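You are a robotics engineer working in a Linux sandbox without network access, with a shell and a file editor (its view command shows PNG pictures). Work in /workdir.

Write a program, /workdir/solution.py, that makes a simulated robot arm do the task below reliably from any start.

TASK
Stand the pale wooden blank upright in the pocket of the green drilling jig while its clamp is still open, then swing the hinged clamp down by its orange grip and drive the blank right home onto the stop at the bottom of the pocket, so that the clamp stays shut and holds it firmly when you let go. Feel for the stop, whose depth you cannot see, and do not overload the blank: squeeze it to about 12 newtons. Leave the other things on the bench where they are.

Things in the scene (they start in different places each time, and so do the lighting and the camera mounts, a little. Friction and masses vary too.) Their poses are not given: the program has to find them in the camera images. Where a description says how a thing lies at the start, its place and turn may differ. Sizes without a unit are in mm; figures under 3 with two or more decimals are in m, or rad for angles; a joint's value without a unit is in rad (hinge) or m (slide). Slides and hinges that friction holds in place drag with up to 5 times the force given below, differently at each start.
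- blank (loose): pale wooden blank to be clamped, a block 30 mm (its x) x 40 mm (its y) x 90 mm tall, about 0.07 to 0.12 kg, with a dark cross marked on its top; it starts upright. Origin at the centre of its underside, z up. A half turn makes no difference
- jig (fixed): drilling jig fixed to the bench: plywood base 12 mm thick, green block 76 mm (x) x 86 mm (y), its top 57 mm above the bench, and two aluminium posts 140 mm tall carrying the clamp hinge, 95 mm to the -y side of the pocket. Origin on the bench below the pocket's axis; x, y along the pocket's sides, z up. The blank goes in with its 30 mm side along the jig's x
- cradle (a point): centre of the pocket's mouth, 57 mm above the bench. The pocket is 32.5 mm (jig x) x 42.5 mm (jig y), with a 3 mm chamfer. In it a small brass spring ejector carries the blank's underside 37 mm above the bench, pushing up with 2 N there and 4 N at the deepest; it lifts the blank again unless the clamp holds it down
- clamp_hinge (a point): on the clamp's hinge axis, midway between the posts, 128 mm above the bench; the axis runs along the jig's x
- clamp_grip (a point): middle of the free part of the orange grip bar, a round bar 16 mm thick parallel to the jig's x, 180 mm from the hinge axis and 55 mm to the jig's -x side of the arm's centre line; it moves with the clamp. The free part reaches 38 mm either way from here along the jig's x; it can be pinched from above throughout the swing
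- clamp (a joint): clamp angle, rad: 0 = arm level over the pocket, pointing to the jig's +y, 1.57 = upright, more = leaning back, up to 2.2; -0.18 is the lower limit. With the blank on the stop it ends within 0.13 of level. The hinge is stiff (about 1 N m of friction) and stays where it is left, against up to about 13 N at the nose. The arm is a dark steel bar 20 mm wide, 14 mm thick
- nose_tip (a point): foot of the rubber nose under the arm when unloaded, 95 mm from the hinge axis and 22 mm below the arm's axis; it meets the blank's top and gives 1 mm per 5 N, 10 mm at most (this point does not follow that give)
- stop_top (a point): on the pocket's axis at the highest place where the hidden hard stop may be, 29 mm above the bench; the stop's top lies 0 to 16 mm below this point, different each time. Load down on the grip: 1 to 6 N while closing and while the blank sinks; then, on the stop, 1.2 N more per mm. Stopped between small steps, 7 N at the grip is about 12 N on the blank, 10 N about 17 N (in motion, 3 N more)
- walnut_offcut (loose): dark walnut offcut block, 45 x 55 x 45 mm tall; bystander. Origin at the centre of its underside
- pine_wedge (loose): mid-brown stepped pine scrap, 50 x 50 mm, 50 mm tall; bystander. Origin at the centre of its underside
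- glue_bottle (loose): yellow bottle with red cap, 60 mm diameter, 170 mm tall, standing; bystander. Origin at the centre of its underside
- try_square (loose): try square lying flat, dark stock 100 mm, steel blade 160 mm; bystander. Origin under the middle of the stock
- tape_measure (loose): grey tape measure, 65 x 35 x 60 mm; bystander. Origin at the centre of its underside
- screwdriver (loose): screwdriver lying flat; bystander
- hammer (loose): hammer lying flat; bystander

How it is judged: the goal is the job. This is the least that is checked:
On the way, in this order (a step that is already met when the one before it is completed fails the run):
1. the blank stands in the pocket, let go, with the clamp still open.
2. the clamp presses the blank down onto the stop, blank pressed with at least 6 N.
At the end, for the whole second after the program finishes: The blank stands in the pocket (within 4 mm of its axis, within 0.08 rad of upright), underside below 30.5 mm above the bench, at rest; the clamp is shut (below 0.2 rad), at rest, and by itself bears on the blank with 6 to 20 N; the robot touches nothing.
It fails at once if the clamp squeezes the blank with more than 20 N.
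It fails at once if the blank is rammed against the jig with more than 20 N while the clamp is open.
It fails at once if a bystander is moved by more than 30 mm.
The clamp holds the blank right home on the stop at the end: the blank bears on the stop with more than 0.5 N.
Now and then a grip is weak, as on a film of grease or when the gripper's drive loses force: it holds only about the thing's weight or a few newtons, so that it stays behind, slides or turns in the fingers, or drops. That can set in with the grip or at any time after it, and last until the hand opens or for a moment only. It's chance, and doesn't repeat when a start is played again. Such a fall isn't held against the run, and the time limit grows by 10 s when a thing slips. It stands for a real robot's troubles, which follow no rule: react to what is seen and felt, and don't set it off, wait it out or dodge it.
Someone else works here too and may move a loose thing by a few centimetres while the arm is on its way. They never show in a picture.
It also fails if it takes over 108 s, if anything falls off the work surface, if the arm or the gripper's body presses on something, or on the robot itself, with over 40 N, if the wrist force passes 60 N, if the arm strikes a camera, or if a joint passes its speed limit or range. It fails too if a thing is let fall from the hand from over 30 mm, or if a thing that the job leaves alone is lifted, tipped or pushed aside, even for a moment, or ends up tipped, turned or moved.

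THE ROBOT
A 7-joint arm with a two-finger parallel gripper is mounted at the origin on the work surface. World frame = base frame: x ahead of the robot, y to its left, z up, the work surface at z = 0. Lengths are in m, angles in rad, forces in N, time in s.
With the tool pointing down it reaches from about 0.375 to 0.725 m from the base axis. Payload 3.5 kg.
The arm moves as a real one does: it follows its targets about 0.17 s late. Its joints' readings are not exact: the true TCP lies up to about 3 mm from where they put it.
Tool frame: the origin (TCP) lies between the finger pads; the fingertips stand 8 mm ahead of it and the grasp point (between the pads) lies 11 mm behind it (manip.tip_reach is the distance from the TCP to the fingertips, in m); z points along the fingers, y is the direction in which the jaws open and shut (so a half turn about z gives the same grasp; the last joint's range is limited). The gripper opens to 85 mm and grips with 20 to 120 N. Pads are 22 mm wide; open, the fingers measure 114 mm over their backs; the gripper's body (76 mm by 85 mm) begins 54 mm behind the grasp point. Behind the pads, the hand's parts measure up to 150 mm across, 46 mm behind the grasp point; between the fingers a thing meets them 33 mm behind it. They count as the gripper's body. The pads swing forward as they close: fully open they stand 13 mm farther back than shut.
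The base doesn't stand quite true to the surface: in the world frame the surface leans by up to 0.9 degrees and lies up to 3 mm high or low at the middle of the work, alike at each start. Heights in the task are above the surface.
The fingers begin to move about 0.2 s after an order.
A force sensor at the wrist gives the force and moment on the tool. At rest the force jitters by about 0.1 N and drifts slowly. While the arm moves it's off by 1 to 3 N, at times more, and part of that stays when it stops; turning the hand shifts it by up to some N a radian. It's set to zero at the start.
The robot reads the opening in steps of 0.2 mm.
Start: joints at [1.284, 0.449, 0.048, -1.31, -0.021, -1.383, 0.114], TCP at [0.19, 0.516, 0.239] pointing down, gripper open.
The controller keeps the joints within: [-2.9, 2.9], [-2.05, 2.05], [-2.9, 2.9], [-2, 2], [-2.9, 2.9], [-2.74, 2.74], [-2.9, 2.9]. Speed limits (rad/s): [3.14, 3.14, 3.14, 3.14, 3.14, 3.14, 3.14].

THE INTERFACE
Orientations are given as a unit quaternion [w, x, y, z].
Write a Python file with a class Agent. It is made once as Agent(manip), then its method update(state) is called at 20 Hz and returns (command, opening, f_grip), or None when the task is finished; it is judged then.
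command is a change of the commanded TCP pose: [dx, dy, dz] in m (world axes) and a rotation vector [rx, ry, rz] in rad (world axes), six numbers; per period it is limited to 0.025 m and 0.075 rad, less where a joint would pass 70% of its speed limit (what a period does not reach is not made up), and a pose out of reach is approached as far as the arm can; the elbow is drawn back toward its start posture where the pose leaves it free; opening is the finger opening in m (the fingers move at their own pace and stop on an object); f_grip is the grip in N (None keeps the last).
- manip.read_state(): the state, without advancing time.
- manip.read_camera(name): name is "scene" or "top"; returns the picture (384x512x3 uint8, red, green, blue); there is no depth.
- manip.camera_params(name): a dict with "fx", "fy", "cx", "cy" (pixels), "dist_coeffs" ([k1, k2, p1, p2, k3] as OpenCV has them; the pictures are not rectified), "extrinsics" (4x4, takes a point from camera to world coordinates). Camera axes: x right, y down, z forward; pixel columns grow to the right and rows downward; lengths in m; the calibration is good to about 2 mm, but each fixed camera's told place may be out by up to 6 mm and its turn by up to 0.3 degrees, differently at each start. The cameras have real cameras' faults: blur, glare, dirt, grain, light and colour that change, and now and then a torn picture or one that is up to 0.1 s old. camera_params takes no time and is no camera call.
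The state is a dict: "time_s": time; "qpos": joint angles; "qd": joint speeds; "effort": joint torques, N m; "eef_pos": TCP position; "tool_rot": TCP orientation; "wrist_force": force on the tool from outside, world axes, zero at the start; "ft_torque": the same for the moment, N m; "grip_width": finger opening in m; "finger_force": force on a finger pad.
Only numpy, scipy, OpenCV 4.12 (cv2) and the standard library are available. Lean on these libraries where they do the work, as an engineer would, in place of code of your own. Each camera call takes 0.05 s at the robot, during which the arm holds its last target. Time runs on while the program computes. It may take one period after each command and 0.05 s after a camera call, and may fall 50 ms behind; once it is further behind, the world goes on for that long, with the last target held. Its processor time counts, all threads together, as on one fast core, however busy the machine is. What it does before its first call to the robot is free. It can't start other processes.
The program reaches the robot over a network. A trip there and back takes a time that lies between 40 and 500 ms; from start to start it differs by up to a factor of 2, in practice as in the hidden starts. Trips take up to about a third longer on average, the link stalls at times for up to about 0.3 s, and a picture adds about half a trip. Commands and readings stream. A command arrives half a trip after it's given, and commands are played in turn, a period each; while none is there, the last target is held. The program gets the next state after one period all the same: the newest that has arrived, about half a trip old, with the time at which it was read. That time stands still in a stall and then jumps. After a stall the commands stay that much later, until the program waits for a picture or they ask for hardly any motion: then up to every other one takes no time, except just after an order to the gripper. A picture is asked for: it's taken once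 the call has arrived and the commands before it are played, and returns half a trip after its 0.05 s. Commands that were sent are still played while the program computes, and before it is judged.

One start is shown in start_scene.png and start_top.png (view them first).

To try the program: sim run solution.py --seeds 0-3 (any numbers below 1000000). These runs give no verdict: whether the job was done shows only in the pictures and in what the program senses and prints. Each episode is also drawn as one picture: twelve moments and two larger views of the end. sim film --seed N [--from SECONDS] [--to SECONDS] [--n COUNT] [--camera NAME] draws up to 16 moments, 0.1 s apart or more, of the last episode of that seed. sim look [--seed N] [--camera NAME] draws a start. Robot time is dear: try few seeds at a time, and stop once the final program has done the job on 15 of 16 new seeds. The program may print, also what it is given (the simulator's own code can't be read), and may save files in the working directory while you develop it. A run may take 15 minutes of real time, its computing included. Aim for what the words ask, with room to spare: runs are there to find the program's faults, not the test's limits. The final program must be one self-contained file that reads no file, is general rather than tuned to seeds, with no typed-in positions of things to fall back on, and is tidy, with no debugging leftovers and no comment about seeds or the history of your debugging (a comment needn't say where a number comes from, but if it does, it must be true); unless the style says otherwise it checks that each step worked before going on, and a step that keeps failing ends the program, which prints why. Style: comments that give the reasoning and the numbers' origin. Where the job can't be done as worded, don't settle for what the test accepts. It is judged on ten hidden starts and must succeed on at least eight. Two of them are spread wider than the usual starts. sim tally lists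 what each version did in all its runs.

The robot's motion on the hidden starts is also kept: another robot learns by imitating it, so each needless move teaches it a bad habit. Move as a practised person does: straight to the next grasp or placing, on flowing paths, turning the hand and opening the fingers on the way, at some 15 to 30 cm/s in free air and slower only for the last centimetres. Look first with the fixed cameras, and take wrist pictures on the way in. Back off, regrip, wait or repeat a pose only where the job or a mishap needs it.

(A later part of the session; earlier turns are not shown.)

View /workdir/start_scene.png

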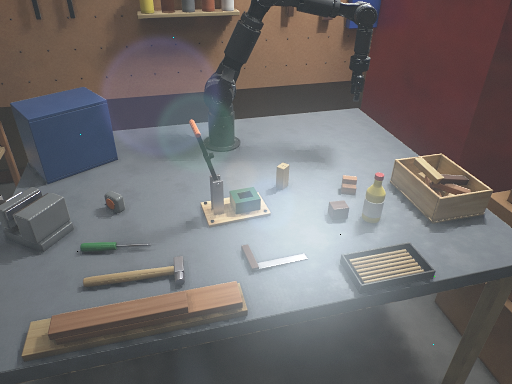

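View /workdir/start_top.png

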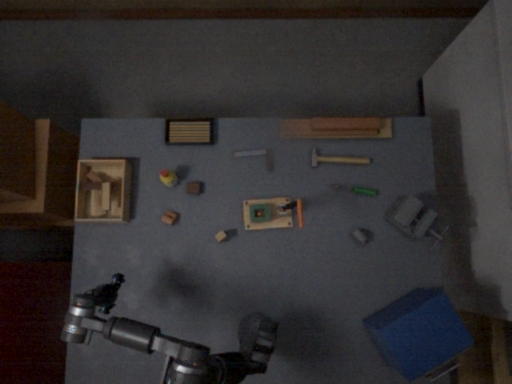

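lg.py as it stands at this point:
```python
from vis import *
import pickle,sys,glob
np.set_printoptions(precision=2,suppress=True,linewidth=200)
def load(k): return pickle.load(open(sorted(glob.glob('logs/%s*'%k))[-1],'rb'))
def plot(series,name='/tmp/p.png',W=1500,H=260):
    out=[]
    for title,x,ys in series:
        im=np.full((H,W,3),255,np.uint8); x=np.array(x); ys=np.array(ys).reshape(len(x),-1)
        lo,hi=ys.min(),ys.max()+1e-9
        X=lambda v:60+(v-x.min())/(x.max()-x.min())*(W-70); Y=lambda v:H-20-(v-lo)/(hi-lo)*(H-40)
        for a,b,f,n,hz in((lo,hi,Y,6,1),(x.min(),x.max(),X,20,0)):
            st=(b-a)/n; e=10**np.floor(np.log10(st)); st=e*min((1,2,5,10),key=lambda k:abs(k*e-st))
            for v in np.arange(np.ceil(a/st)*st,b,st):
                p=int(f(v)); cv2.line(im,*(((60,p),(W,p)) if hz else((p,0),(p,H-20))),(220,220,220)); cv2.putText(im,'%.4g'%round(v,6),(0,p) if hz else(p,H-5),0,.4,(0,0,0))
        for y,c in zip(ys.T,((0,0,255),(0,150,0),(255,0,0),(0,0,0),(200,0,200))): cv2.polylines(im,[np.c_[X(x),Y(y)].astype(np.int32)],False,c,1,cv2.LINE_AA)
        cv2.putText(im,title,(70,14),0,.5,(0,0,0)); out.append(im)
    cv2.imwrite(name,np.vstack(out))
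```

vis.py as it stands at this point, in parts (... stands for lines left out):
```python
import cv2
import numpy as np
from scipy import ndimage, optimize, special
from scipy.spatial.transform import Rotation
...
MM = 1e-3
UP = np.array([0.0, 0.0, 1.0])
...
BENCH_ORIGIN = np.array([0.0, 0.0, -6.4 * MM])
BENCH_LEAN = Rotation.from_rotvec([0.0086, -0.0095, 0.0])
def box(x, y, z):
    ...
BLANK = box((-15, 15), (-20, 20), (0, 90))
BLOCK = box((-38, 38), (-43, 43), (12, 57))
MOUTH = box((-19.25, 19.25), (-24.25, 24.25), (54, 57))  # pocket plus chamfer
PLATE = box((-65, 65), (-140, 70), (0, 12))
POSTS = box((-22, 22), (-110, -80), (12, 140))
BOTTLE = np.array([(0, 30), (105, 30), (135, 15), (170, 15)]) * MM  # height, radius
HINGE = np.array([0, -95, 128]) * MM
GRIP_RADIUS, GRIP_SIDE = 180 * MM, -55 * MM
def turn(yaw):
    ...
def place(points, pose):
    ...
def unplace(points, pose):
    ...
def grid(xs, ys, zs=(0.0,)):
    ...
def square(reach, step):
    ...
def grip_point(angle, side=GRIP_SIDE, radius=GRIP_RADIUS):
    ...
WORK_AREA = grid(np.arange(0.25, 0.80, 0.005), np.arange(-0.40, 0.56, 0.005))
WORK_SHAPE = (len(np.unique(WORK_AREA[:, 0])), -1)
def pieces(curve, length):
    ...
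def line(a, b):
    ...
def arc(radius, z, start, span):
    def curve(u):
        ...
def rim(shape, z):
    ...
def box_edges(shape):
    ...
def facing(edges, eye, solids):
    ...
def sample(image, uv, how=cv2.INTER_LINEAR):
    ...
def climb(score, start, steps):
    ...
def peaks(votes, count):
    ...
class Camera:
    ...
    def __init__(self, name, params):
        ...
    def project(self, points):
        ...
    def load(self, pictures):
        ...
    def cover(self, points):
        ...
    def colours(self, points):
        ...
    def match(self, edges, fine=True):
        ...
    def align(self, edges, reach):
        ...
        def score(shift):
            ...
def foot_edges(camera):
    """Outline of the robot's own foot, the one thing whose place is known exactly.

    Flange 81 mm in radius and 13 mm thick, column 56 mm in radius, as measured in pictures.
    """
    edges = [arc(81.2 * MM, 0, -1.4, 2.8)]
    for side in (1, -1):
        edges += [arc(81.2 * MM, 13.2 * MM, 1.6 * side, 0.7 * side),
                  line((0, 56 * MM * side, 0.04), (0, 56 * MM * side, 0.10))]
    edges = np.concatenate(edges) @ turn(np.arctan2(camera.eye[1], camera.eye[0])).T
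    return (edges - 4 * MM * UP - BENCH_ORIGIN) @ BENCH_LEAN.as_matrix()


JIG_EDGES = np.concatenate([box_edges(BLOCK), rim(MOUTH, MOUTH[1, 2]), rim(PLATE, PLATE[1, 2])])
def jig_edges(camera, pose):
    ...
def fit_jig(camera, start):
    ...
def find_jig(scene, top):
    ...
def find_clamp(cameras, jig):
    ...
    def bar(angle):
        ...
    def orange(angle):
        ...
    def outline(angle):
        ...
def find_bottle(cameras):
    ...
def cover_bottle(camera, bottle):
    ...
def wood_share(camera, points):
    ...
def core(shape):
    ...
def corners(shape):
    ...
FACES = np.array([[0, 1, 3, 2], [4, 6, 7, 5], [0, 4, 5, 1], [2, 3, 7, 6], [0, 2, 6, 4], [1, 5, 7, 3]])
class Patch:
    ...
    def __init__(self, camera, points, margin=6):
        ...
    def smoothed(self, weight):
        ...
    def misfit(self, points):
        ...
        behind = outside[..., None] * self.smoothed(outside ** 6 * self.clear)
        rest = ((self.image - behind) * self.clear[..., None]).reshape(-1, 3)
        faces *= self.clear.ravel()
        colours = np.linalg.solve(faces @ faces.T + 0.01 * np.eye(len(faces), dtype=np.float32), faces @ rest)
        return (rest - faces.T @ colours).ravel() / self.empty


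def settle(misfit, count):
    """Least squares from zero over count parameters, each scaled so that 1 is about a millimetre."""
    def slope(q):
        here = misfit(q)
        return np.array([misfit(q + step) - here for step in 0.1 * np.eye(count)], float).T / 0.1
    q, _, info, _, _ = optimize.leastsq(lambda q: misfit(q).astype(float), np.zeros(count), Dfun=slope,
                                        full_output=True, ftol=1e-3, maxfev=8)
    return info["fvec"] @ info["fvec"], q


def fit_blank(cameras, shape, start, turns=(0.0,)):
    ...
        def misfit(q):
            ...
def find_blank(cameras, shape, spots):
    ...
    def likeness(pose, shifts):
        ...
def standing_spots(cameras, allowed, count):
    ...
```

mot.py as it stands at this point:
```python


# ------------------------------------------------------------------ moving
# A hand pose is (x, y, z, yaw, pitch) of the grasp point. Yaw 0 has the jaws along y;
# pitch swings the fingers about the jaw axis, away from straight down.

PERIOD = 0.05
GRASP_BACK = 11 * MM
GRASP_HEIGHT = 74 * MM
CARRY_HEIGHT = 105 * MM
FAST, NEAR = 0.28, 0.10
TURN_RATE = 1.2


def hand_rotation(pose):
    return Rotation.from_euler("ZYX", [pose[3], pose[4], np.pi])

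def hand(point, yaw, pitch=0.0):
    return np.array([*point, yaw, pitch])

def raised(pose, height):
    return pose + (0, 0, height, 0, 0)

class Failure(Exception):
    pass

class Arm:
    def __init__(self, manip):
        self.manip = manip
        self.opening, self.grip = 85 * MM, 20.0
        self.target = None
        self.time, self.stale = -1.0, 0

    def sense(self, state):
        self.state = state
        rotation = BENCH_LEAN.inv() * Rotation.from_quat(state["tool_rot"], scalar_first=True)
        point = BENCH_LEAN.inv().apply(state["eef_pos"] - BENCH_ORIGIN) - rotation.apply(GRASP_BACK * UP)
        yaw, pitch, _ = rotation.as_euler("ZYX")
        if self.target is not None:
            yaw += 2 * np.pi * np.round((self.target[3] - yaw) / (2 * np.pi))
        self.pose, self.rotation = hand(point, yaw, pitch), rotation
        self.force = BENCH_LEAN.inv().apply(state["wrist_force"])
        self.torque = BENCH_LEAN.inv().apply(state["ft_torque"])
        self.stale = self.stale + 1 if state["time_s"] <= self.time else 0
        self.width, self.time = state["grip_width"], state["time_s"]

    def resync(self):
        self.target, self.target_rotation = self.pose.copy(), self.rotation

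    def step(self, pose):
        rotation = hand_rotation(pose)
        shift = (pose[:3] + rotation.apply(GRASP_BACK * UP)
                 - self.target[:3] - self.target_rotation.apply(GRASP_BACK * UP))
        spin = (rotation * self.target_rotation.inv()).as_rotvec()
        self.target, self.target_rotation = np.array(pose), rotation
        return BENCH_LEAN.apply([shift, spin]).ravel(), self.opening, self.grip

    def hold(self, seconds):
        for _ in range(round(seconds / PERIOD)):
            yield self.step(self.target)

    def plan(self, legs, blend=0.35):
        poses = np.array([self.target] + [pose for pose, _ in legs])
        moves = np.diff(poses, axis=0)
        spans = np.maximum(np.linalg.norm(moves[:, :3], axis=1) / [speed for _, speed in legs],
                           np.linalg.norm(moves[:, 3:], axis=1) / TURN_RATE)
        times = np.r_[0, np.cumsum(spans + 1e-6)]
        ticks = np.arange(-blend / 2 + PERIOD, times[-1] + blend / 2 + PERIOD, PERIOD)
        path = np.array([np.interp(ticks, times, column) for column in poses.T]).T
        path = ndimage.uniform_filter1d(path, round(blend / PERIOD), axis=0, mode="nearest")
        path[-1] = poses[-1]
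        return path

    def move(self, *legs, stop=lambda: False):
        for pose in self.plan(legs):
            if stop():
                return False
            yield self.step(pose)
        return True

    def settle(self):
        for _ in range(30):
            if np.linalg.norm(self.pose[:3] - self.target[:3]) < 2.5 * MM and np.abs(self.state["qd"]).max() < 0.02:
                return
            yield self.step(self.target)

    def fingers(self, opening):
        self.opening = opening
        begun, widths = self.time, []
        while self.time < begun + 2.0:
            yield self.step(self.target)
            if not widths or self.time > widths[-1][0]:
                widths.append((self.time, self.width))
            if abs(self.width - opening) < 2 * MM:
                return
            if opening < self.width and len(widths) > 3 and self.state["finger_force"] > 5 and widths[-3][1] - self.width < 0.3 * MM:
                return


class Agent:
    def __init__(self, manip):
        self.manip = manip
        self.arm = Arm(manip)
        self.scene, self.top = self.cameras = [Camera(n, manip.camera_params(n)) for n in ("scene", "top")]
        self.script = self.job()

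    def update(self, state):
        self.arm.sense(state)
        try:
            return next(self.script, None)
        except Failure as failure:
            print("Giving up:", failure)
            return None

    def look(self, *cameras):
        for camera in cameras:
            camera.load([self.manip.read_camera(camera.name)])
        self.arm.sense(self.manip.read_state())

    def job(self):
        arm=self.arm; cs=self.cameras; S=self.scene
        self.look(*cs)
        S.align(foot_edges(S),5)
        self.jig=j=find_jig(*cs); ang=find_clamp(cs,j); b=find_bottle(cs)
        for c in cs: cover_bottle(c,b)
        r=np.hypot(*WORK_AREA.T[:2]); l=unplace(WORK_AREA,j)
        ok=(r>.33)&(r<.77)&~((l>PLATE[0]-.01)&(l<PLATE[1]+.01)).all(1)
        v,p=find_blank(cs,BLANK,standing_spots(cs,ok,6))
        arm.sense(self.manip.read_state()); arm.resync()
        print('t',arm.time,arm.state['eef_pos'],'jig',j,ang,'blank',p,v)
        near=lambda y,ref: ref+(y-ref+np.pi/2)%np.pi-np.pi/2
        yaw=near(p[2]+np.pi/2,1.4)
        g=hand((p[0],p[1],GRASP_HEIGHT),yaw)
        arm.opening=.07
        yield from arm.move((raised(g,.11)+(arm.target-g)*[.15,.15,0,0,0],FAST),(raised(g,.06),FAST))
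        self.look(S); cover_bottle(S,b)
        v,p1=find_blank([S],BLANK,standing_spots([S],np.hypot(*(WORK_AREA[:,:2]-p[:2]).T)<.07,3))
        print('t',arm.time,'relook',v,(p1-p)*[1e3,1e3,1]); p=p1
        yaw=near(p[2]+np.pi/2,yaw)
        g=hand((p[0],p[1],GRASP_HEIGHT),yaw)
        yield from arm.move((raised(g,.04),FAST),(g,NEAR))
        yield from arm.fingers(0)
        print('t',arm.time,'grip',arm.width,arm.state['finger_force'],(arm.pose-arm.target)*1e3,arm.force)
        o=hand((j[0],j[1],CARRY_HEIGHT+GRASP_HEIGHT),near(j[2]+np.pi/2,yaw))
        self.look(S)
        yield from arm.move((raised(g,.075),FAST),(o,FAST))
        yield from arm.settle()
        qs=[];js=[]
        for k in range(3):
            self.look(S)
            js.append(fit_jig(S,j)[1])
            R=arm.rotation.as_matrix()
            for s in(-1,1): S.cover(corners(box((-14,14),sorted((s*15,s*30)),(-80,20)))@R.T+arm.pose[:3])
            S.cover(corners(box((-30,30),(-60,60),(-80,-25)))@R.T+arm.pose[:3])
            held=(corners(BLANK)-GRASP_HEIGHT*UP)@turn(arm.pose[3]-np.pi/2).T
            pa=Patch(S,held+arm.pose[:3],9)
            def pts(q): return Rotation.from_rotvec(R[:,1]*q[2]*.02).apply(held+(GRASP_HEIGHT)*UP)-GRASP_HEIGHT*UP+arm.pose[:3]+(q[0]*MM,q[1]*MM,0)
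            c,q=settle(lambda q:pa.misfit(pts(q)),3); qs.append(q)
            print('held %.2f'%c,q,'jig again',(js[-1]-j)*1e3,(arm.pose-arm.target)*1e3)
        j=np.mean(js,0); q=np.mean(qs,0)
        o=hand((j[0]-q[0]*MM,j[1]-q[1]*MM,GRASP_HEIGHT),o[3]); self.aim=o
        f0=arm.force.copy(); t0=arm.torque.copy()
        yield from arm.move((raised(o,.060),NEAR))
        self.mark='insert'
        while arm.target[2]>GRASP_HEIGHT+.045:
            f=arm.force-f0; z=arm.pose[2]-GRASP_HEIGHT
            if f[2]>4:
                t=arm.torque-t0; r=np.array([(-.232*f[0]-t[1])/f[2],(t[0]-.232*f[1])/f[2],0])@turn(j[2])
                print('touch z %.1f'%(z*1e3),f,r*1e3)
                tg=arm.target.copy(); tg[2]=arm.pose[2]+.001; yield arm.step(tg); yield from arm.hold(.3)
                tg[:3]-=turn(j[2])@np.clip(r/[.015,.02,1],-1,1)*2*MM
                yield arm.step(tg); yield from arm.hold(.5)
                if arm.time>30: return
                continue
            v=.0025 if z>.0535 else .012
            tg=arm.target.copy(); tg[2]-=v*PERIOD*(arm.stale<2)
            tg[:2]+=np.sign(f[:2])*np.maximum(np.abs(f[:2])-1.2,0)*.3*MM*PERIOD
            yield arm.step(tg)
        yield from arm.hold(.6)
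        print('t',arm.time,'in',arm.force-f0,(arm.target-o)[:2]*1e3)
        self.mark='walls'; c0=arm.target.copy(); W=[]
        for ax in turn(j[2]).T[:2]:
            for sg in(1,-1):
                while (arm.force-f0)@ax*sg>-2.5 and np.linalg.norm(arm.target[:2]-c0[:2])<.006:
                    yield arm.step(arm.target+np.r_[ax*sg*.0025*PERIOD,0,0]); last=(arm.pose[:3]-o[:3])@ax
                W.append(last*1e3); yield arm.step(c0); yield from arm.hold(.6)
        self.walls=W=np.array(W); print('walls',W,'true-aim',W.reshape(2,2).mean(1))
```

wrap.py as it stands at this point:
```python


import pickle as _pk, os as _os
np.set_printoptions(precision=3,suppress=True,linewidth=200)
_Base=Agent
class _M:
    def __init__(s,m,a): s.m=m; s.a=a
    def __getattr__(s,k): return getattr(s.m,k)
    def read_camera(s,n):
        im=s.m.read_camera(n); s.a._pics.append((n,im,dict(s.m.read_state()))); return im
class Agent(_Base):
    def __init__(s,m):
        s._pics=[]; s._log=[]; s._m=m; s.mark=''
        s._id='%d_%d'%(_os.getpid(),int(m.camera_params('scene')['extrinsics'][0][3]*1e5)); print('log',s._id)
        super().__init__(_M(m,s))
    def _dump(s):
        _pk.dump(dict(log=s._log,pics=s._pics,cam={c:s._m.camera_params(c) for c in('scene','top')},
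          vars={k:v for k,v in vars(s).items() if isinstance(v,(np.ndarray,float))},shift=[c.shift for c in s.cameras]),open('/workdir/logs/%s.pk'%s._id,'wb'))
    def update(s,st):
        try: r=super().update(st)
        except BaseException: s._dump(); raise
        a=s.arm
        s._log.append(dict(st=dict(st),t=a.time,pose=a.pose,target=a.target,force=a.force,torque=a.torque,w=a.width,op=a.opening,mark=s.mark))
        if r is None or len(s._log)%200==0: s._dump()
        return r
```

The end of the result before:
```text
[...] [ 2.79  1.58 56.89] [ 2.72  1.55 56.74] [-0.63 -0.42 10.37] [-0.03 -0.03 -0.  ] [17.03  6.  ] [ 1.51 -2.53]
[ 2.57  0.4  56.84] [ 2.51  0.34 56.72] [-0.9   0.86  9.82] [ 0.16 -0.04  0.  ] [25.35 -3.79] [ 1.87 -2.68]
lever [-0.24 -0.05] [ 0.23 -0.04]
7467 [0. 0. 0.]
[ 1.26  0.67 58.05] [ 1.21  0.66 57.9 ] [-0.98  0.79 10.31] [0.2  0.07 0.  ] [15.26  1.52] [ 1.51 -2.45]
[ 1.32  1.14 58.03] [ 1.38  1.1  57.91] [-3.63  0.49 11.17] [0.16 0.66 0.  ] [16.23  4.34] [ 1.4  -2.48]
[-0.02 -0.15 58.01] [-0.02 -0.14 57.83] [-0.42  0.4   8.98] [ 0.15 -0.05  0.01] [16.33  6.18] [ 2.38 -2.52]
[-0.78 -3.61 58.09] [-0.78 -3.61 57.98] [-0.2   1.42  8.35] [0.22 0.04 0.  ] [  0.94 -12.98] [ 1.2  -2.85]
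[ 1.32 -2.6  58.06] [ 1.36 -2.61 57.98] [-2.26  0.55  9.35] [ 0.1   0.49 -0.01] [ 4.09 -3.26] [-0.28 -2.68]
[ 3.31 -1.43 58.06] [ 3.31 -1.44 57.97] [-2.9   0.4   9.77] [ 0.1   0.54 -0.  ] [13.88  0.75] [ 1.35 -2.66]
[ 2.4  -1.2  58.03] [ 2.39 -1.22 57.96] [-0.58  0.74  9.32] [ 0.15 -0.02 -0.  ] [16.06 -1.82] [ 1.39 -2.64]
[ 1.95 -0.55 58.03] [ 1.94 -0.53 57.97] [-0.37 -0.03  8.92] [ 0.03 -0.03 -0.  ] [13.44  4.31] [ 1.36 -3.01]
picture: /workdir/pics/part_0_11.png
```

```bash
cd /workdir; python3 - <<'E'
from lg import *
for k,t,b in((7461,2.1,(.535,.417)),(8525,2.4,(.367,.35))):
    d=load(k)
    for l in d['log']:
        if t-.2<l['t']<t+1.3 : print(k,'%.2f'%l['t'],(l['st']['eef_pos']-[*b,0])*1e3,np.linalg.norm(l['st']['eef_pos']-[*b,0]).round(3))
    print([round(p[2]['time_s'],2) for p in d['pics']])
E
```

```text
7461 1.95 [-250.32   70.84  219.4 ] 0.34
7461 2.00 [-239.61   67.72  217.04] 0.33
7461 2.05 [-228.84   64.66  214.74] 0.32
7461 2.09 [-219.86   62.1   212.83] 0.312
7461 2.14 [-209.09   59.03  210.53] 0.303
7461 2.19 [-198.38   55.69  208.27] 0.293
7461 2.25 [-186.27   51.09  206.17] 0.283
7461 2.29 [-179.14   48.44  204.66] 0.276
7461 2.32 [-175.39   47.18  203.62] 0.273
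7461 2.37 [-166.86   45.28  201.46] 0.265
7461 2.42 [-157.86   43.72  199.29] 0.258
7461 2.50 [-139.86   39.11  195.58] 0.244
7461 2.53 [-132.7    37.04  194.08] 0.238
7461 2.58 [-121.99   33.97  191.78] 0.23
7461 2.64 [-109.48   30.48  189.1 ] 0.221
7461 2.71 [-95.16  26.48 185.69] 0.21
7461 2.76 [-84.4   23.46 182.54] 0.202
7461 2.79 [-77.25  21.39 179.99] 0.197
7461 2.84 [-66.5   18.23 175.53] 0.189
7461 2.90 [-54.11  14.25 169.15] 0.178
7461 3.37 [-43.76  10.54 162.78] 0.169
[0.24, 0.55, 3.37, 5.59, 9.94, 10.25, 10.58]
8525 2.23 [-70.35  66.26 193.44] 0.216
8525 2.29 [-59.11  55.88 188.17] 0.205
8525 2.34 [-49.71  47.13 183.65] 0.196
8525 2.38 [-42.72  40.26 179.44] 0.189
8525 2.43 [-35.01  32.46 173.05] 0.18
8525 2.49 [-27.05  24.33 164.51] 0.168
8525 2.52 [-22.61  20.15 159.48] 0.162
8525 2.87 [-15.13  13.   149.71] 0.151
8525 3.00 [ -0.1    0.27 125.39] 0.125
8525 3.05 [  0.09   0.17 125.09] 0.125
8525 3.09 [  0.2    0.12 124.91] 0.125
8525 3.14 [  0.29   0.07 124.72] 0.125
8525 3.20 [  0.32  -0.21 124.31] 0.124
8525 3.25 [  0.15  -0.86 123.22] 0.123
8525 3.30 [ -0.74  -1.56 121.2 ] 0.121
8525 3.33 [ -1.77  -2.06 119.47] 0.12
8525 3.38 [ -3.44  -2.97 117.15] 0.117
8525 3.44 [ -6.43  -4.55 112.8 ] 0.113
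8525 3.48 [ -8.44  -5.57 109.66] 0.11
8525 3.53 [-10.94  -6.75 105.62] 0.106
8525 3.60 [-14.2   -8.44  99.7 ] 0.101
8525 3.63 [-15.86  -9.3   96.3 ] 0.098
8525 3.68 [-17.2   -9.41  91.16] 0.093
[0.19, 0.43, 2.87, 4.85, 9.03, 9.22, 9.46]
```

```bash
cd /workdir; python3 - <<'E'
s=open('vis.py').read()
s=s.replace("def settle(misfit","def refine(misfit").replace("= settle(","= refine(").replace("edges - 4 * MM * UP","edges - 3 * MM * UP")
open('vis.py','w').write(s)
E
cat > mot.py <<'E'


# ------------------------------------------------------------------ moving
# A hand pose is (x, y, z, yaw, pitch) of the grasp point. Yaw 0 has the jaws along y;
# pitch swings the fingers about the jaw axis, away from straight down.

PERIOD = 0.05
GRASP_BACK = 11 * MM     # the grasp point lies this far behind the TCP
SENSOR_BACK = 158 * MM   # and the force sensor this far behind that (measured moment per force)
FAST, NEAR = 0.28, 0.11  # m/s: in free air, and over the last centimetres
TURN_RATE = 1.2          # rad/s; the interface allows 1.5
YAW_RANGE = 2.5          # the last joint stands at about the hand's bearing minus its yaw; its limit is 2.9

# The hand in the tool frame, about the grasp point: fingers, knuckles, body.
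HAND = (box((-11, 11), (-57, 57), (-20, 19)), box((-20, 20), (-75, 75), (-62, -20)),
        box((-38, 38), (-43, 43), (-200, -54)))


class Mishap(Exception):
    """A step did not work; it may be tried again."""


class Failure(Exception):
    """The job cannot go on."""


def hand(point, yaw, pitch=0.0):
    return np.array([*point, yaw, pitch])


def hand_rotation(pose):
    pose = np.asarray(pose)
    return Rotation.from_euler("ZYX", np.stack([pose[..., 3], pose[..., 4], np.pi + 0 * pose[..., 3]], -1))


def raised(pose, height):
    return pose + (0, 0, height, 0, 0)


def at_height(pose, z):
    return raised(pose, z - pose[2])


def same_grasp(yaw, near, point):
    """Of the yaws a half turn apart, the one closest to near that the last joint allows at point."""
    yaws = yaw + np.pi * np.arange(-3, 4)
    yaws = yaws[np.abs(yaws - np.arctan2(point[1], point[0])) < YAW_RANGE]
    return yaws[np.abs(yaws - near).argmin()]


def bottle_gap(path, bottle, solids=HAND):
    """The least gap between the hand, anywhere on the path, and the bottle taken as a stack of balls."""
    if bottle is None:
        return np.inf
    heights = np.linspace(20 * MM, 160 * MM, 15)
    balls = (bottle + heights[:, None] * UP - path[:, None, :3]) @ hand_rotation(path).as_matrix()
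    distance = np.min([np.linalg.norm(balls - np.clip(balls, *solid), axis=-1) for solid in solids], axis=0)
    return (distance - np.interp(heights, *BOTTLE.T)).min()


class Arm:
    """Streams hand poses to the robot. Methods that take time are generators of commands."""

    def __init__(self):
        self.opening = 85 * MM
        self.target = None
        self.time, self.stale = -1.0, 0

    def sense(self, state):
        self.rotation = BENCH_LEAN.inv() * Rotation.from_quat(state["tool_rot"], scalar_first=True)
        point = BENCH_LEAN.inv().apply(state["eef_pos"] - BENCH_ORIGIN) - self.rotation.apply(GRASP_BACK * UP)
        along, jaw, _ = self.rotation.as_matrix().T
        yaw = np.arctan2(jaw[0], -jaw[1])
        if self.target is not None:
            yaw += 2 * np.pi * np.round((self.target[3] - yaw) / (2 * np.pi))
        self.pose = hand(point, yaw, np.arctan2(-along[2], along @ turn(yaw)[:, 0]))
        self.force, self.torque = BENCH_LEAN.inv().apply([state["wrist_force"], state["ft_torque"]])
        self.width, self.pinch = state["grip_width"], state["finger_force"]
        self.joint_speed = np.abs(state["qd"]).max()
        self.stale = self.stale + 1 if state["time_s"] <= self.time else 0
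        self.time = state["time_s"]

    @property
    def informed(self):
        """False while the link stalls; nothing is then pushed further into a contact."""
        return self.stale < 2

    def resync(self):
        """Commands are increments, so the target is only known from the pose of the free arm at rest."""
        self.target, self.target_rotation = self.pose.copy(), self.rotation

    def step(self, pose):
        rotation = hand_rotation(pose)
        shift = (pose[:3] + rotation.apply(GRASP_BACK * UP)
                 - self.target[:3] - self.target_rotation.apply(GRASP_BACK * UP))
        spin = (rotation * self.target_rotation.inv()).as_rotvec()
        self.target, self.target_rotation = np.array(pose), rotation
        # The least grip, 20 N, holds some 30 N along the pads, far more than the job needs.
        return BENCH_LEAN.apply([shift, spin]).ravel(), self.opening, 20.0

    def hold(self, seconds):
        for _ in range(round(seconds / PERIOD)):
            yield self.step(self.target)

    def plan(self, *legs):
        """Poses, a period apart, along (pose, speed) legs; a 0.35 s running mean rounds corners and ramps."""
        poses = np.array([self.target] + [pose for pose, _ in legs])
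        moves = np.diff(poses, axis=0)
        spans = np.maximum(np.linalg.norm(moves[:, :3], axis=1) / [speed for _, speed in legs],
                           np.linalg.norm(moves[:, 3:], axis=1) / TURN_RATE)
        times = np.r_[0, np.cumsum(spans + 1e-6)]
        ticks = np.arange(-2 * PERIOD, times[-1] + 4 * PERIOD, PERIOD)
        path = np.array([np.interp(ticks, times, column) for column in poses.T]).T
        return ndimage.uniform_filter1d(path, 7, axis=0, mode="nearest")

    def follow(self, path, check=lambda: None):
        for pose in path:
            check()
            yield self.step(pose)

    def move(self, *legs):
        yield from self.follow(self.plan(*legs))

    def settle(self):
        """Waits until the readings show the arm at rest at its target (for 1.5 s at most)."""
        for _ in range(30):
            if np.linalg.norm(self.pose[:3] - self.target[:3]) < 3 * MM and self.joint_speed < 0.008:
                return
            yield self.step(self.target)

    def open(self, opening):
        self.opening, begun = opening, self.time
        while self.width < opening - 8 * MM and self.time < begun + 2.0:
            yield self.step(self.target)

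    def close(self):
        """Closes until the fingers have stopped on something, or on each other."""
        self.opening, begun = 0.0, self.time
        widths = [np.inf, np.inf, self.width]
        while self.time < begun + 2.0 and self.width > 2 * MM:
            yield self.step(self.target)
            if not self.stale:
                widths.append(self.width)
            if self.pinch > 2 and widths[-3] - self.width < 0.3 * MM:
                return


# ------------------------------------------------------------------ the job

GRASP_HEIGHT = 74 * MM   # nearly the whole pad is on the blank, and the tips stay above the 50 mm scraps
HOVER = 60 * MM          # above a grasp: the fingertips clear the blank's top by 25 mm
LOOK_HEIGHT = 105 * MM   # of the held blank's underside: the scene camera then sees plain bench behind it
RIM, EJECTOR = 57 * MM, 37 * MM
PLAY = 1.25 * MM         # of the blank in the pocket, to either side
FOUND = 0.38             # least score of find_blank that is taken for the blank

# The arm is stiff (measured: about 10 N/mm) and a touch is answered about 0.5 s late,
# so meeting the rim at this speed costs about 10 N of the 20 N allowed.
CREEP = 2.5 * MM

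# On the stop the nose's load has to rise from about 2.4 N (ejector less the blank's weight)
# to 12 N. At the grip that is 9.6 N * 95 / 180 on top of the drag felt while the blank sinks.
SQUEEZE = 5.0
STOP_STIFFNESS = 1.2 / MM
PRESS_SPEED = 5 * MM     # the 2.5 mm under way when the stop is felt add 3 N, still short of SQUEEZE
# The nose meets the highest stop at asin((29 + 90 - 106) / 95) = 0.14 rad and has squeezed the
# blank on the lowest at -0.06 rad. The margins allow for the bar rolling between the pads.
FEEL_FROM, FEEL_TO = 0.21, -0.14


class Agent:
    def __init__(self, manip):
        self.manip = manip
        self.arm = Arm()
        self.scene, self.top = self.cameras = [Camera(n, manip.camera_params(n)) for n in ("scene", "top")]
        self.bottle = None
        self.script = self.job()

    def update(self, state):
        self.arm.sense(state)
        try:
            return next(self.script, None)
        except Failure as failure:
            print("Giving up:", failure)
            return None

    def job(self):
        self.survey()
        yield from self.attempt("loading the blank", self.load_blank, self.find_lost_blank)
        yield from self.attempt("shutting the clamp", self.shut_clamp, self.find_lost_clamp)
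        print("Done: the blank is clamped on the stop.")

    def attempt(self, name, step, recover):
        for count in range(5):
            try:
                if count:
                    yield from recover()
                yield from step()
                return
            except Mishap as mishap:
                print(f"{self.arm.time:.1f} s, {name}: {mishap}")
        raise Failure(f"{name} keeps failing")

    # -------------------------------------------------------------- looking

    def look(self, *cameras):
        for camera in cameras:
            camera.load([self.manip.read_camera(camera.name)])
        self.arm.sense(self.manip.read_state())

    def mark_bottle(self, cameras):
        bottle = find_bottle(cameras)
        if bottle is not None:
            self.bottle = bottle
            for camera in cameras:
                cover_bottle(camera, bottle)

    def open_bench(self, near=np.zeros(2), within=np.inf):
        """The part of WORK_AREA that is in reach, off the jig and within a distance of a point."""
        reach = np.hypot(*WORK_AREA[:, :2].T)
        local = unplace(WORK_AREA, self.jig)
        on_jig = np.all((local > PLATE[0] - 10 * MM) & (local < PLATE[1] + 10 * MM), axis=1)
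        return (reach > 0.33) & (reach < 0.77) & ~on_jig & (np.hypot(*(WORK_AREA[:, :2] - near[:2]).T) < within)

    def survey(self):
        """Finds everything before the arm moves; a spoilt picture is taken again."""
        for _ in range(4):
            self.look(*self.cameras)
            self.scene.align(foot_edges(self.scene), 5)
            self.jig = find_jig(*self.cameras)
            if self.jig is None:
                continue
            self.clamp = find_clamp(self.cameras, self.jig)
            self.mark_bottle(self.cameras)
            score, self.blank = find_blank(self.cameras, BLANK, standing_spots(self.cameras, self.open_bench(), 8))
            if self.clamp is not None and score > FOUND:
                self.arm.resync()
                self.home, self.support = self.arm.pose, 0.0
                return
        raise Failure("the jig, its clamp and the blank were not all found in the pictures")

    def find_standing_blank(self, near, within):
        """Looks for the upright blank on the bench with the scene camera, which sees under the hand."""
        for _ in range(2):
            self.look(self.scene)
            self.mark_bottle([self.scene])
            spots = standing_spots([self.scene], self.open_bench(near, within), 4)
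            score, pose = find_blank([self.scene], BLANK, spots)
            if score > FOUND:
                return pose
        return None

    def blank_over_pocket(self, height):
        """Whether the last scene picture shows the blank on the pocket's axis, its underside at height."""
        self.scene.cover(place(corners(BLOCK), self.jig))
        unexplained, pose = fit_blank([self.scene], BLANK + height * UP, self.jig)
        wood = wood_share(self.scene, place(core(BLANK) + height * UP, self.jig))
        print('DBG over pocket',unexplained,(pose-self.jig)*1e3,wood)
        return np.linalg.norm((pose - self.jig)[:2]) < 8 * MM and wood > 0.55

    # -------------------------------------------------------------- blank into the pocket

    def load_blank(self):
        arm = self.arm
        grasp = self.choose_grasp()
        arm.opening = 75 * MM
        yield from arm.follow(self.route_to(raised(grasp, HOVER)))
        # Someone may have moved the blank meanwhile, so the last look is from just above it.
        if not self.support:
            yield from arm.hold(0.15)
            seen = self.find_standing_blank(self.blank, 80 * MM)
            if seen is None:
                raise Mishap("the blank is no longer where it stood")
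            print('DBG relook',(seen-self.blank)*1e3)
            self.blank = seen
            grasp = self.choose_grasp()
        yield from arm.move((raised(grasp, 50 * MM), 0.2), (grasp, NEAR))
        yield from arm.close()
        # The fingers' reading tells for certain which side is between them.
        self.across = min(BLANK[1, :2] * 2, key=lambda side: abs(side - arm.width))
        self.full_pinch, self.weakened = arm.pinch, False
        self.check_grip()
        yield from self.carry()
        yield from self.insert(*self.measure_held())

    def entry_yaw(self, across, near):
        return same_grasp(self.jig[2] + (np.pi / 2 if across < 35 * MM else 0), near, self.jig)

    def choose_grasp(self):
        """The grasp that keeps clear of the bottle and turns the hand least.

        Jaws across the 30 mm side are much preferred: in the jig they then close along the
        scene camera's line of sight, which it judges worst, and the knuckles face away from the clamp.
        """
        point = (*self.blank[:2], self.support + GRASP_HEIGHT)
        options = []
        for across, quarter, penalty in ((30 * MM, np.pi / 2, 0.0), (40 * MM, 0.0, 4.0)):
            entry = self.entry_yaw(across, self.arm.target[3])
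            grasp = hand(point, same_grasp(self.blank[2] + quarter, (entry + 3 * self.arm.target[3]) / 4, point))
            gap = bottle_gap(np.linspace(grasp, raised(grasp, HOVER), 7), self.bottle)
            options.append((penalty + max(0.0, 14 * MM - gap) / MM, gap, grasp))
        _, gap, grasp = min(options, key=lambda option: option[0])
        print('DBG gaps',[o[1] for o in options])
        if gap < 0:
            raise Failure("the bottle stands too close to the blank for the hand")
        return grasp

    def route_to(self, goal):
        """A path that curves down onto goal; it stays high for longer if the bottle is in the way."""
        arm = self.arm
        back = (arm.target - goal) * (0.15, 0.15, 0, 0, 0)
        above = min(50 * MM, max(0.0, arm.target[2] - goal[2]))
        path = arm.plan((raised(goal + back, above), FAST), (goal, FAST))
        if bottle_gap(path[:-4], self.bottle) < min(20 * MM, bottle_gap(path[-1:], self.bottle)):
            path = arm.plan((at_height(arm.target, 0.23), FAST), (at_height(goal, 0.23), FAST), (goal, FAST))
        return path

    def check_grip(self):
        if abs(self.arm.width - self.across) > 3 * MM:
            raise Mishap("the blank is not between the pads")
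        self.weakened |= self.arm.pinch < 0.7 * self.full_pinch

    def carry(self):
        """Lifts the blank clear of the scraps and brings it to rest over the pocket."""
        arm = self.arm
        goal = hand((*self.jig[:2], LOOK_HEIGHT + GRASP_HEIGHT), self.entry_yaw(self.across, arm.target[3]))
        laden = HAND + (box((-20, 20), (-20, 20), (0, 74)),)
        for lift in (75 * MM, 190 * MM):  # over the scraps, or else over the bottle
            path = arm.plan((at_height(arm.target, max(GRASP_HEIGHT + lift, arm.target[2])), FAST), (goal, FAST))
            if bottle_gap(path, self.bottle, laden) >= min(15 * MM, bottle_gap(path[:6], self.bottle, laden)):
                break
        yield from arm.follow(path, self.check_grip)
        yield from arm.settle()

    def measure_held(self):
        """Sees the held blank and the jig in one picture, so that the camera's errors cancel.

        Returns the hand pose that would stand the blank upright at bench level on the pocket's
        axis, and the doubt (standard deviation) about its x and y.
        """
        arm, scene = self.arm, self.scene
        for _ in range(3):
            self.look(scene)
            self.check_grip()
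            arm.resync()
            axes, point = arm.rotation.as_matrix(), arm.pose[:3]
            _, jig = fit_jig(scene, self.jig)
            half = self.across / 2 / MM
            for part in (box((-14, 14), (half, half + 15), (-80, 20)), box((-14, 14), (-half - 15, -half), (-80, 20)),
                         box((-30, 30), (-60, 60), (-80, -25))):
                scene.cover(corners(part) @ axes.T + point)
            shape = corners(box((half - 35, 35 - half), (-half, half), (-90, -1.5))) @ axes.T
            foot = point + GRASP_HEIGHT * axes[:, 2]
            ray = (foot - scene.eye) / (scene.eye - foot)[2]  # one unit down along the line of sight
            fits = []
            patch = Patch(scene, np.vstack([shape + foot, shape + foot - 20 * MM * UP]), 9)
            for slid in (0.0, 8 * MM, 16 * MM):
                start = -slid * ray * (1, 1, 0)

                def misfit(q):
                    tilted = Rotation.from_rotvec(axes[:, 1] * q[2] * 0.02).apply(shape)
                    return patch.misfit(tilted + foot + start + (q[0] * MM, q[1] * MM, 0))
                cost, q = refine(misfit, 3)
                fits.append((cost, start[:2] + q[:2] * MM, q[2] * 0.02))
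            cost, offset, tilt = min(fits, key=lambda fit: fit[0])
            print('DBG held',[round(f[0],2) for f in fits],offset*1e3,tilt,(jig-self.jig)*1e3,self.weakened)
            # A torn picture moves the jig.
            if cost < 0.97 and np.linalg.norm((jig - self.jig)[:2]) < 2 * MM:
                break
        else:
            raise Mishap("the held blank cannot be made out")
        self.jig = (self.jig + jig) / 2

        # The offset seen has three causes: what is left of the camera's error, the blank sitting to one
        # side along the pads, and its having slid down in a weak grip. It is shared out by their likely sizes.
        causes = np.column_stack([np.eye(2), axes[:2, 0], -ray[:2]])
        noise = np.diag([0.8 * MM, 0.4 * MM]) ** 2
        for slide_spread in ((0.2 * MM, 10 * MM) if not self.weakened else (10 * MM,)):
            prior = np.diag([1.5 * MM, 1.5 * MM, 3 * MM, slide_spread]) ** 2
            spread = causes @ prior @ causes.T + noise
            if offset @ np.linalg.solve(spread, offset) < 2.5 ** 2:
                break
        gain = prior @ causes.T @ np.linalg.inv(spread)
        *camera_error, aside, slid = gain @ offset
        print('DBG share',np.array([*camera_error,aside,slid])*1e3)
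        if slid > 20 * MM or abs(tilt) > 0.35:
            raise Mishap("the blank hangs too badly in the fingers")
        slid = max(slid, 0.0)
        self.jig_for_arm = self.jig - (*camera_error, 0)
        doubt = np.sqrt(np.diag(prior - gain @ causes @ prior))
        # Pitching the hand undoes the blank's turn in the fingers (the jaw axis is the pitch axis reversed).
        goal = hand((0, 0, 0), self.entry_yaw(self.across, arm.target[3]), arm.pose[4] + tilt)
        goal[:3] = (*self.jig_for_arm[:2], 0) - hand_rotation(goal).apply((aside, 0, GRASP_HEIGHT + slid))
        return goal, np.hypot(doubt[:2], 0.5 * MM), doubt[3]

    def insert(self, goal, doubt, height_doubt):
        """Lowers the blank into the pocket and lets go.

        The chamfer was found not to lead a firmly held blank in, so it has to be within PLAY.
        If it meets the rim instead, the moment at the wrist tells which edge did, and the next try
        goes where the pocket is then most likely to be.
        """
        arm, axes = self.arm, turn(self.jig[2])
        self.goal0=goal.copy()
        places = square(8 * MM, 0.25 * MM)  # where the pocket's axis may be, seen from goal along the jig's axes
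        belief = np.sum([weight * np.exp(-0.5 * np.sum((places[:, :2] / (doubt * scale)) ** 2, axis=1))
                         for weight, scale in ((1.0, 1.0), (0.03, 2.5))], axis=0)
        aim, rim = np.zeros(3), RIM
        free = arm.force.copy(), arm.torque.copy()
        start = rim + 2.5 * MM + 2 * height_doubt
        yield from arm.follow(arm.plan((raised(goal, start), NEAR)), self.check_grip)
        for _ in range(12):
            touch = yield from self.lower(goal[2], rim - 1.5 * MM - 2 * height_doubt, free)
            if touch is None:
                break
            edge, edge_doubt = yield from self.back_off(free)
            rim, height_doubt = arm.target[2] - goal[2] - 1.0 * MM, 0.0
            overhang = aim[:2] - places[:, :2]
            # An overhanging side touches with its edge; of two overhanging sides either may touch.
            fits = np.exp(-0.5 * (((edge @ axes)[:2] - np.sign(overhang) * BLANK[1, :2]) / edge_doubt) ** 2) + 0.05
            belief *= np.maximum((fits * (np.abs(overhang) > PLAY - 0.2 * MM)).max(1), 0.002)
            side = int(np.sqrt(len(places)))
            chance = ndimage.gaussian_filter(ndimage.uniform_filter(belief.reshape(side, side), 9), 1.0)
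            aim = places[chance.argmax()]
            print('DBG touch %.1f'%(touch*1e3),edge@axes*1e3,'%.1f'%(edge_doubt*1e3),aim*1e3)
            yield from arm.follow(np.linspace(arm.target, hand(goal[:3] + axes @ aim + (rim + 0.6 * MM) * UP, *goal[3:]), 6)[1:])
        else:
            yield from arm.move((raised(arm.target, 20 * MM), NEAR))
            raise Mishap("the pocket was not found by touch")
        # Down to the ejector, giving way to the pocket's walls.
        bottom = goal[2] + rim - (RIM - EJECTOR)
        while arm.target[2] > bottom and arm.force[2] - free[0][2] < 5:
            self.check_grip()
            push = (arm.force - free[0])[:2]
            give = (push - np.clip(push, -1.2, 1.2)) * 0.4 * MM
            yield arm.step(arm.target + PERIOD * np.array([*give, -15 * MM * arm.informed, 0, 0]))
        self.jig_for_arm[:2] += (arm.target - goal)[:2]
        yield from self.dbg_walls(free)
        yield from arm.hold(0.1)
        yield from arm.open(self.across + 25 * MM)

    def lower(self, level, until, free):
        """Creeps down until the underside is below until. Returns the height of a touch, or None."""
        arm = self.arm
        loads = [0.0, 0.0]
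        # A touch takes off the blank's weight, 0.7 N or more, and even a weak grip adds as much again.
        while arm.pose[2] - level > until or np.mean(loads[-3:]) > 0.8:
            self.check_grip()
            loads.append(arm.force[2] - free[0][2])
            if np.mean(loads[-3:]) > 1.3 and arm.pose[2] - arm.target[2] < 5 * MM or loads[-1] > 4:
                return arm.pose[2] - level
            if arm.target[2] - level < until - 6 * MM:
                break
            yield arm.step(raised(arm.target, -CREEP * PERIOD * arm.informed))
        return None

    def back_off(self, free):
        """Lifts 1 mm off a touch. Returns the point touched, from the underside's centre, and the doubt about it."""
        arm = self.arm
        lever = SENSOR_BACK + GRASP_HEIGHT
        samples, heights = [], []
        clear = at_height(arm.target, arm.pose[2] + 1 * MM)
        for count in range(30):
            yield arm.step(clear)
            samples.append(np.r_[arm.force - free[0], arm.torque - free[1]])
            heights.append(arm.pose[2])
            if count > 4 and samples[-1][2] < 0.8:
                break
        # In a weak grip the blank has been pushed up the pads meanwhile, and the hand may stay as much lower.
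        yield arm.step(at_height(clear, min(heights) + 1 * MM))
        samples = np.array(samples)
        weights = np.maximum(samples[:, 2], 1e-3) ** 2
        fx, fy, fz, mx, my, _ = np.average(samples, axis=0, weights=weights)
        fz = max(fz, 0.5)
        # The doubt is mostly the sensor's 0.25 N of sideways error at the end of the long lever.
        return np.array([-lever * fx - my, mx - lever * fy, 0]) / fz, 2 * MM + 0.25 * lever / fz

    def dbg_walls(self,free):
        arm=self.arm; f0=free[0]; o=self.goal0
        yield from arm.hold(.6)
        print('DBG in',arm.time,arm.force-f0)
        c0=arm.target.copy(); W=[]
        for ax in turn(self.jig[2]).T[:2]:
            for sg in(1,-1):
                last=np.nan
                while (arm.force-f0)@ax*sg>-2.0 and np.linalg.norm(arm.target[:2]-c0[:2])<.006:
                    yield arm.step(arm.target+np.r_[ax*sg*.0025*PERIOD,0,0]); last=(arm.pose[:3]-o[:3])@ax
                W.append(last*1e3); yield arm.step(c0); yield from arm.hold(.6)
        self.walls=W=np.array(W); print('DBG walls',W,'true-aim',W.reshape(2,2).mean(1))

    def find_lost_blank(self):
        arm = self.arm
        yield from arm.hold(.5)
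        yield from arm.open(75 * MM)
        yield from arm.move((raised(arm.target, 60 * MM), FAST))
        self.blank = self.find_standing_blank(arm.pose, 0.15)
        if self.blank is None:
            yield from arm.move((self.home, FAST))
            self.look(*self.cameras)
            raise Failure("lost")

    # -------------------------------------------------------------- the clamp

    def bar_pose(self, angle, give=(0.0, 0.0)):
        point = place(grip_point(angle, GRIP_SIDE + give[0], GRIP_RADIUS + give[1]), self.jig_for_arm)
        return hand(point, same_grasp(self.jig[2], self.arm.target[3], point))

    def bar_angle(self):
        _, y, z = unplace(self.arm.pose[:3], self.jig_for_arm) - HINGE
        return np.arctan2(z, y)

    def bar_load(self):
        """The force on the hand along the bar, away from the hinge, and against closing."""
        angle = self.bar_angle()
        x, y, z = (self.arm.force - self.unloaded) @ turn(self.jig[2])
        return np.array([x, y * np.cos(angle) + z * np.sin(angle), z * np.cos(angle) - y * np.sin(angle)])

    def shut_clamp(self):
        arm = self.arm
        bar = self.bar_pose(self.clamp)
        above = raised(bar, 50 * MM)
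        arm.opening = max(arm.opening, 55 * MM)
        legs = []
        if arm.target[2] < above[2] - 30 * MM:
            # Straight up off the blank, then over the top of the bar, turning on the way.
            clear = raised(arm.target, 55 * MM)
            legs = [(clear, FAST), (at_height(clear + (above - clear) * (0.4, 0.3, 0, 0.7, 1), above[2]), FAST)]
        yield from arm.move(*legs, (above, FAST), (bar, NEAR))
        self.look(self.scene)
        if self.clamp > 0.6 and not self.blank_over_pocket(EJECTOR):
            self.look(self.scene)
            if not self.blank_over_pocket(EJECTOR):
                raise Failure("the blank is not standing in the pocket")
        self.unloaded = arm.force.copy()
        yield from arm.close()
        self.give = np.zeros(2)
        self.mark='swing'
        angle = self.clamp
        if angle < FEEL_FROM + 0.05:  # after a slip: the stop is felt afresh, from where the blank is free
            yield from self.swing(angle, FEEL_FROM + 0.08)
            angle = FEEL_FROM + 0.08
        drag = yield from self.swing(angle, FEEL_FROM)
        yield from self.press(drag)
        self.look(self.scene); print('DBG held clamp',find_clamp([self.scene],self.jig),self.bar_angle())
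        yield from arm.open(45 * MM)
        self.mark=''
        yield from arm.move((raised(arm.target, 70 * MM), FAST))
        self.look(self.scene)
        self.clamp = find_clamp([self.scene], self.jig)
        print('DBG end clamp',self.clamp)
        if self.clamp is None or self.clamp > 0.18:
            raise Mishap("the clamp is not seen to be shut")

    def swing_step(self, angle):
        """One period on the grip's circle, giving way along the bar and the clamp's arm.

        0.2 mm/s per N is slow enough to be stable with the arm's stiffness and delay.
        """
        arm = self.arm
        load = self.bar_load()
        if abs(arm.width - 16 * MM) > 3 * MM:
            raise Mishap("the grip bar is not between the pads")
        if np.linalg.norm(load) > 35:
            raise Mishap("the clamp resists too much")
        self.give += np.clip(load[:2], -20, 20) * (0.1 * MM, 0.2 * MM) * PERIOD
        return arm.step(self.bar_pose(angle, self.give))

    def swing(self, start, end):
        """Swings the clamp at up to 0.18 m/s, ending at PRESS_SPEED. Returns the drag felt near the end."""
        angle, rate, drags = start, 0.0, []
        while angle != end:
            left = abs(end - angle)
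            rate = min(rate + 2.0 * PERIOD, 1.0, np.sqrt((PRESS_SPEED / GRIP_RADIUS) ** 2 + 2.0 * left))
            angle = end if rate * PERIOD >= left else angle + np.sign(end - angle) * rate * PERIOD
            yield self.swing_step(angle)
            drags.append(self.bar_load()[2])
        return np.median(drags[-12:])

    def press(self, drag):
        """Sinks the blank until the load at the grip starts to climb, then adds SQUEEZE to the drag.

        Going by the rise makes the hinge's friction and the sensor's offset drop out.
        """
        arm = self.arm
        angle = FEEL_FROM
        travel, loads = [], []
        print('DBG drag',drag)

        def advance(distance):
            nonlocal angle
            angle -= distance / GRIP_RADIUS
            yield self.swing_step(angle)
            if not arm.stale:
                travel.append(-self.bar_angle() * GRIP_RADIUS)
                loads.append(self.bar_load()[2])

        def rest():
            """Waits for the steps under way to be felt."""
            for count in range(40):
                yield from advance(0.0)
                if count >= 8 and not arm.stale and np.ptp(travel[-5:]) < 0.08 * MM:
                    return

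        false_alarms = 0
        while self.bar_angle() > FEEL_TO:
            yield from advance(PRESS_SPEED * PERIOD * arm.informed)
            if len(loads) < 3:
                continue
            behind = travel[-1] - np.array(travel)
            earlier = np.array(loads)[(behind > 2.5 * MM) & (behind < 7 * MM)]
            known = len(earlier) >= 5
            level = np.median(earlier) if known else drag + 1.5
            rise = np.mean(loads[-3:]) - level
            if known and rise < -2.5:
                raise Mishap("the grip bar slips in the fingers")
            if rise < 1.3:
                continue
            knee = travel[-1] - rise / STOP_STIFFNESS
            for _ in range(3):
                yield from rest()
                rise, squeezed = np.mean(loads[-5:]) - level, travel[-1] - knee
                print('DBG level %.2f rise %.2f squeezed %.2f angle %.3f t %.1f'%(level,rise,squeezed*1e3,self.bar_angle(),arm.time))
                if rise > SQUEEZE - 0.4 or rise < 0.5 * STOP_STIFFNESS * squeezed:
                    break
                for part in np.full(8, (SQUEEZE - rise) / STOP_STIFFNESS / 8):
                    yield from advance(part)
            if rise > SQUEEZE - 0.8:
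                return
            false_alarms += 1
            if false_alarms > 1:
                raise Mishap("the load does not climb as it should on the stop")
        raise Mishap("no stop was felt")

    def find_lost_clamp(self):
        arm = self.arm
        self.mark=''
        yield from arm.open(55 * MM)
        yield from arm.move((raised(arm.target, 70 * MM), FAST))
        yield from arm.hold(0.2)
        for _ in range(3):
            self.look(self.scene)
            self.clamp = find_clamp([self.scene], self.jig)
            if self.clamp is not None:
                return
        raise Failure("the clamp's grip cannot be seen")
E
sed -i 's/^_Base=Agent/_Base=Agent\n_sn=Arm.sense/' wrap.py
cat vis.py mot.py wrap.py > dev.py; sim run dev.py --seeds 2,3,7,11
```

```text
seed 2: ran (42.72 s, 0.73 s of it while the program computed)
  peaks (forces smoothed over 0.04 s; joint_speed as a share of its limit): {'wrist_N': 13.66, 'joint_speed': 0.35}; upsets: ['blank was moved 19 mm at 2.9 s']
  printed:
    log 12866_154279
    DBG gaps [np.float64(0.018989924728154785), np.float64(0.01927086977337187)]
    DBG relook [ 17.021  -9.09  -19.994]
    DBG gaps [np.float64(0.01609432728420014), np.float64(-0.0004168719516609472)]
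    DBG held [np.float64(0.74), np.float64(0.74), np.float64(0.74)] [-1.873 -2.345] 0.0016138840489415014 [ 0.157 -0.095 -0.226] False
    DBG share [-1.055 -0.288 -2.1   -0.023]
    DBG in 13.6417 [-0.33   0.214  1.806]
    DBG walls [ 1.193 -0.889  1.718 -0.994] true-aim [0.152 0.362]
    DBG over pocket 0.2628355957744579 [-1.35  -0.532 -3.219] 0.6279671
    DBG drag 6.488054387528727
    DBG level 8.64 rise 2.99 squeezed 2.71 angle -0.059 t 38.6
    DBG level 8.64 rise 4.77 squeezed 4.00 angle -0.066 t 39.6
    DBG held clamp -0.0120000000000001 -0.06622835253134636
    DBG end clamp -0.04000000000000011
    Done: the blank is clamped on the stop.
seed 3: ran (42.03 s, 0.7 s of it while the program computed)
  peaks (forces smoothed over 0.04 s; joint_speed as a share of its limit): {'wrist_N': 14.67, 'joint_speed': 0.49}; upsets: ['blank was moved 25 mm at 2.2 s']
  printed:
    log 12865_154201
    DBG gaps [np.float64(0.0967595050860135), np.float64(0.05662836296599209)]
    DBG relook [-12.567  21.428  -2.126]
    DBG gaps [np.float64(0.1145065493965545), np.float64(0.07476791886212776)]
    DBG held [np.float64(0.79), np.float64(0.79), np.float64(0.79)] [-0.538 -0.425] -0.018404871082812097 [ 0.114  0.067 -2.435] False
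    DBG share [-0.422 -0.102 -0.32  -0.009]
    DBG in 14.625 [-0.3   -0.038  1.822]
    DBG walls [ 1.663 -1.052  1.538 -1.064] true-aim [0.306 0.237]
    DBG over pocket 0.34990542609203246 [ -0.487  -0.053 -25.079] 0.5693655
    DBG drag 6.179289749715041
    DBG level 7.69 rise 4.76 squeezed 3.36 angle -0.016 t 38.6
    DBG held clamp 0.04399999999999985 -0.016641983107935902
    DBG end clamp 0.04399999999999985
    Done: the blank is clamped on the stop.
seed 7: ran (51.45 s, 1.02 s of it while the program computed)
  peaks (forces smoothed over 0.04 s; joint_speed as a share of its limit): {'wrist_N': 13.92, 'joint_speed': 0.5}
  printed:
    log 12868_151797
    DBG gaps [np.float64(0.0799611820114979), np.float64(0.10883081726696223)]
    DBG relook [-0.61   0.288  8.646]
    DBG gaps [np.float64(0.08559494265078207), np.float64(0.11331185615665088)]
    5.7 s, loading the blank: the blank is not between the pads
    DBG gaps [np.float64(0.08577327565905556), np.float64(0.11219754810899413)]
    DBG relook [-0.448  0.207 -3.019]
    DBG gaps [np.float64(0.08610310256901045), np.float64(0.11258876113528321)]
    DBG held [np.float64(0.72), np.float64(0.72), np.float64(0.72)] [-1.475 -3.239] -0.0067030356547015 [-0.217 -0.271  5.672] False
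    DBG share [-0.783 -0.55  -2.691 -0.016]
    DBG in 20.4083 [-0.139  0.518  1.795]
    DBG walls [ 1.475 -1.023  1.683 -1.067] true-aim [0.226 0.308]
    DBG over pocket 0.20080672215218762 [-1.809 -0.353  1.074] 0.7083333
    DBG drag 6.576356080583453
    DBG level 8.89 rise 4.15 squeezed 3.09 angle -0.095 t 47.4
    DBG level 8.89 rise 4.90 squeezed 3.59 angle -0.098 t 48.4
    DBG held clamp -0.0360000000000001 -0.09791811206272509
    DBG end clamp -0.0320000000000001
    Done: the blank is clamped on the stop.
seed 11: ran (43.77 s, 0.62 s of it while the program computed)
  peaks (forces smoothed over 0.04 s; joint_speed as a share of its limit): {'wrist_N': 17.82, 'joint_speed': 0.43}
  printed:
    log 12870_151823
    DBG gaps [np.float64(0.12211531479638982), np.float64(0.082794625315611)]
    DBG relook [-0.131  0.116 15.924]
    DBG gaps [np.float64(0.12263785925331494), np.float64(0.08314945515152213)]
    DBG held [np.float64(0.72), np.float64(0.72), np.float64(0.72)] [-2.886 -0.125] -0.014267134585832649 [ 0.091 -0.118 -0.618] False
    DBG share [-2.043  0.427 -0.615 -0.058]
    DBG in 13.7917 [-0.291  0.214  2.024]
    DBG walls [-0.035 -2.414  1.502 -0.997] true-aim [-1.224  0.253]
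    DBG over pocket 0.22483380717129794 [ 0.423 -0.956 27.322] 0.7178038
    DBG drag 6.087036511977983
    DBG level 8.58 rise 3.69 squeezed 2.95 angle -0.089 t 39.8
    DBG level 8.58 rise 5.00 squeezed 3.94 angle -0.095 t 40.7
    DBG held clamp -0.024000000000000125 -0.09462884119296912
    DBG end clamp -0.04000000000000011
    Done: the blank is clamped on the stop.
seed 2 drawn, picture: /workdir/pics/film_27_2.png
seed 3 drawn, picture: /workdir/pics/film_27_3.png
seed 7 drawn, picture: /workdir/pics/film_27_7.png
seed 11 drawn, picture: /workdir/pics/film_27_11.png
4 run
```

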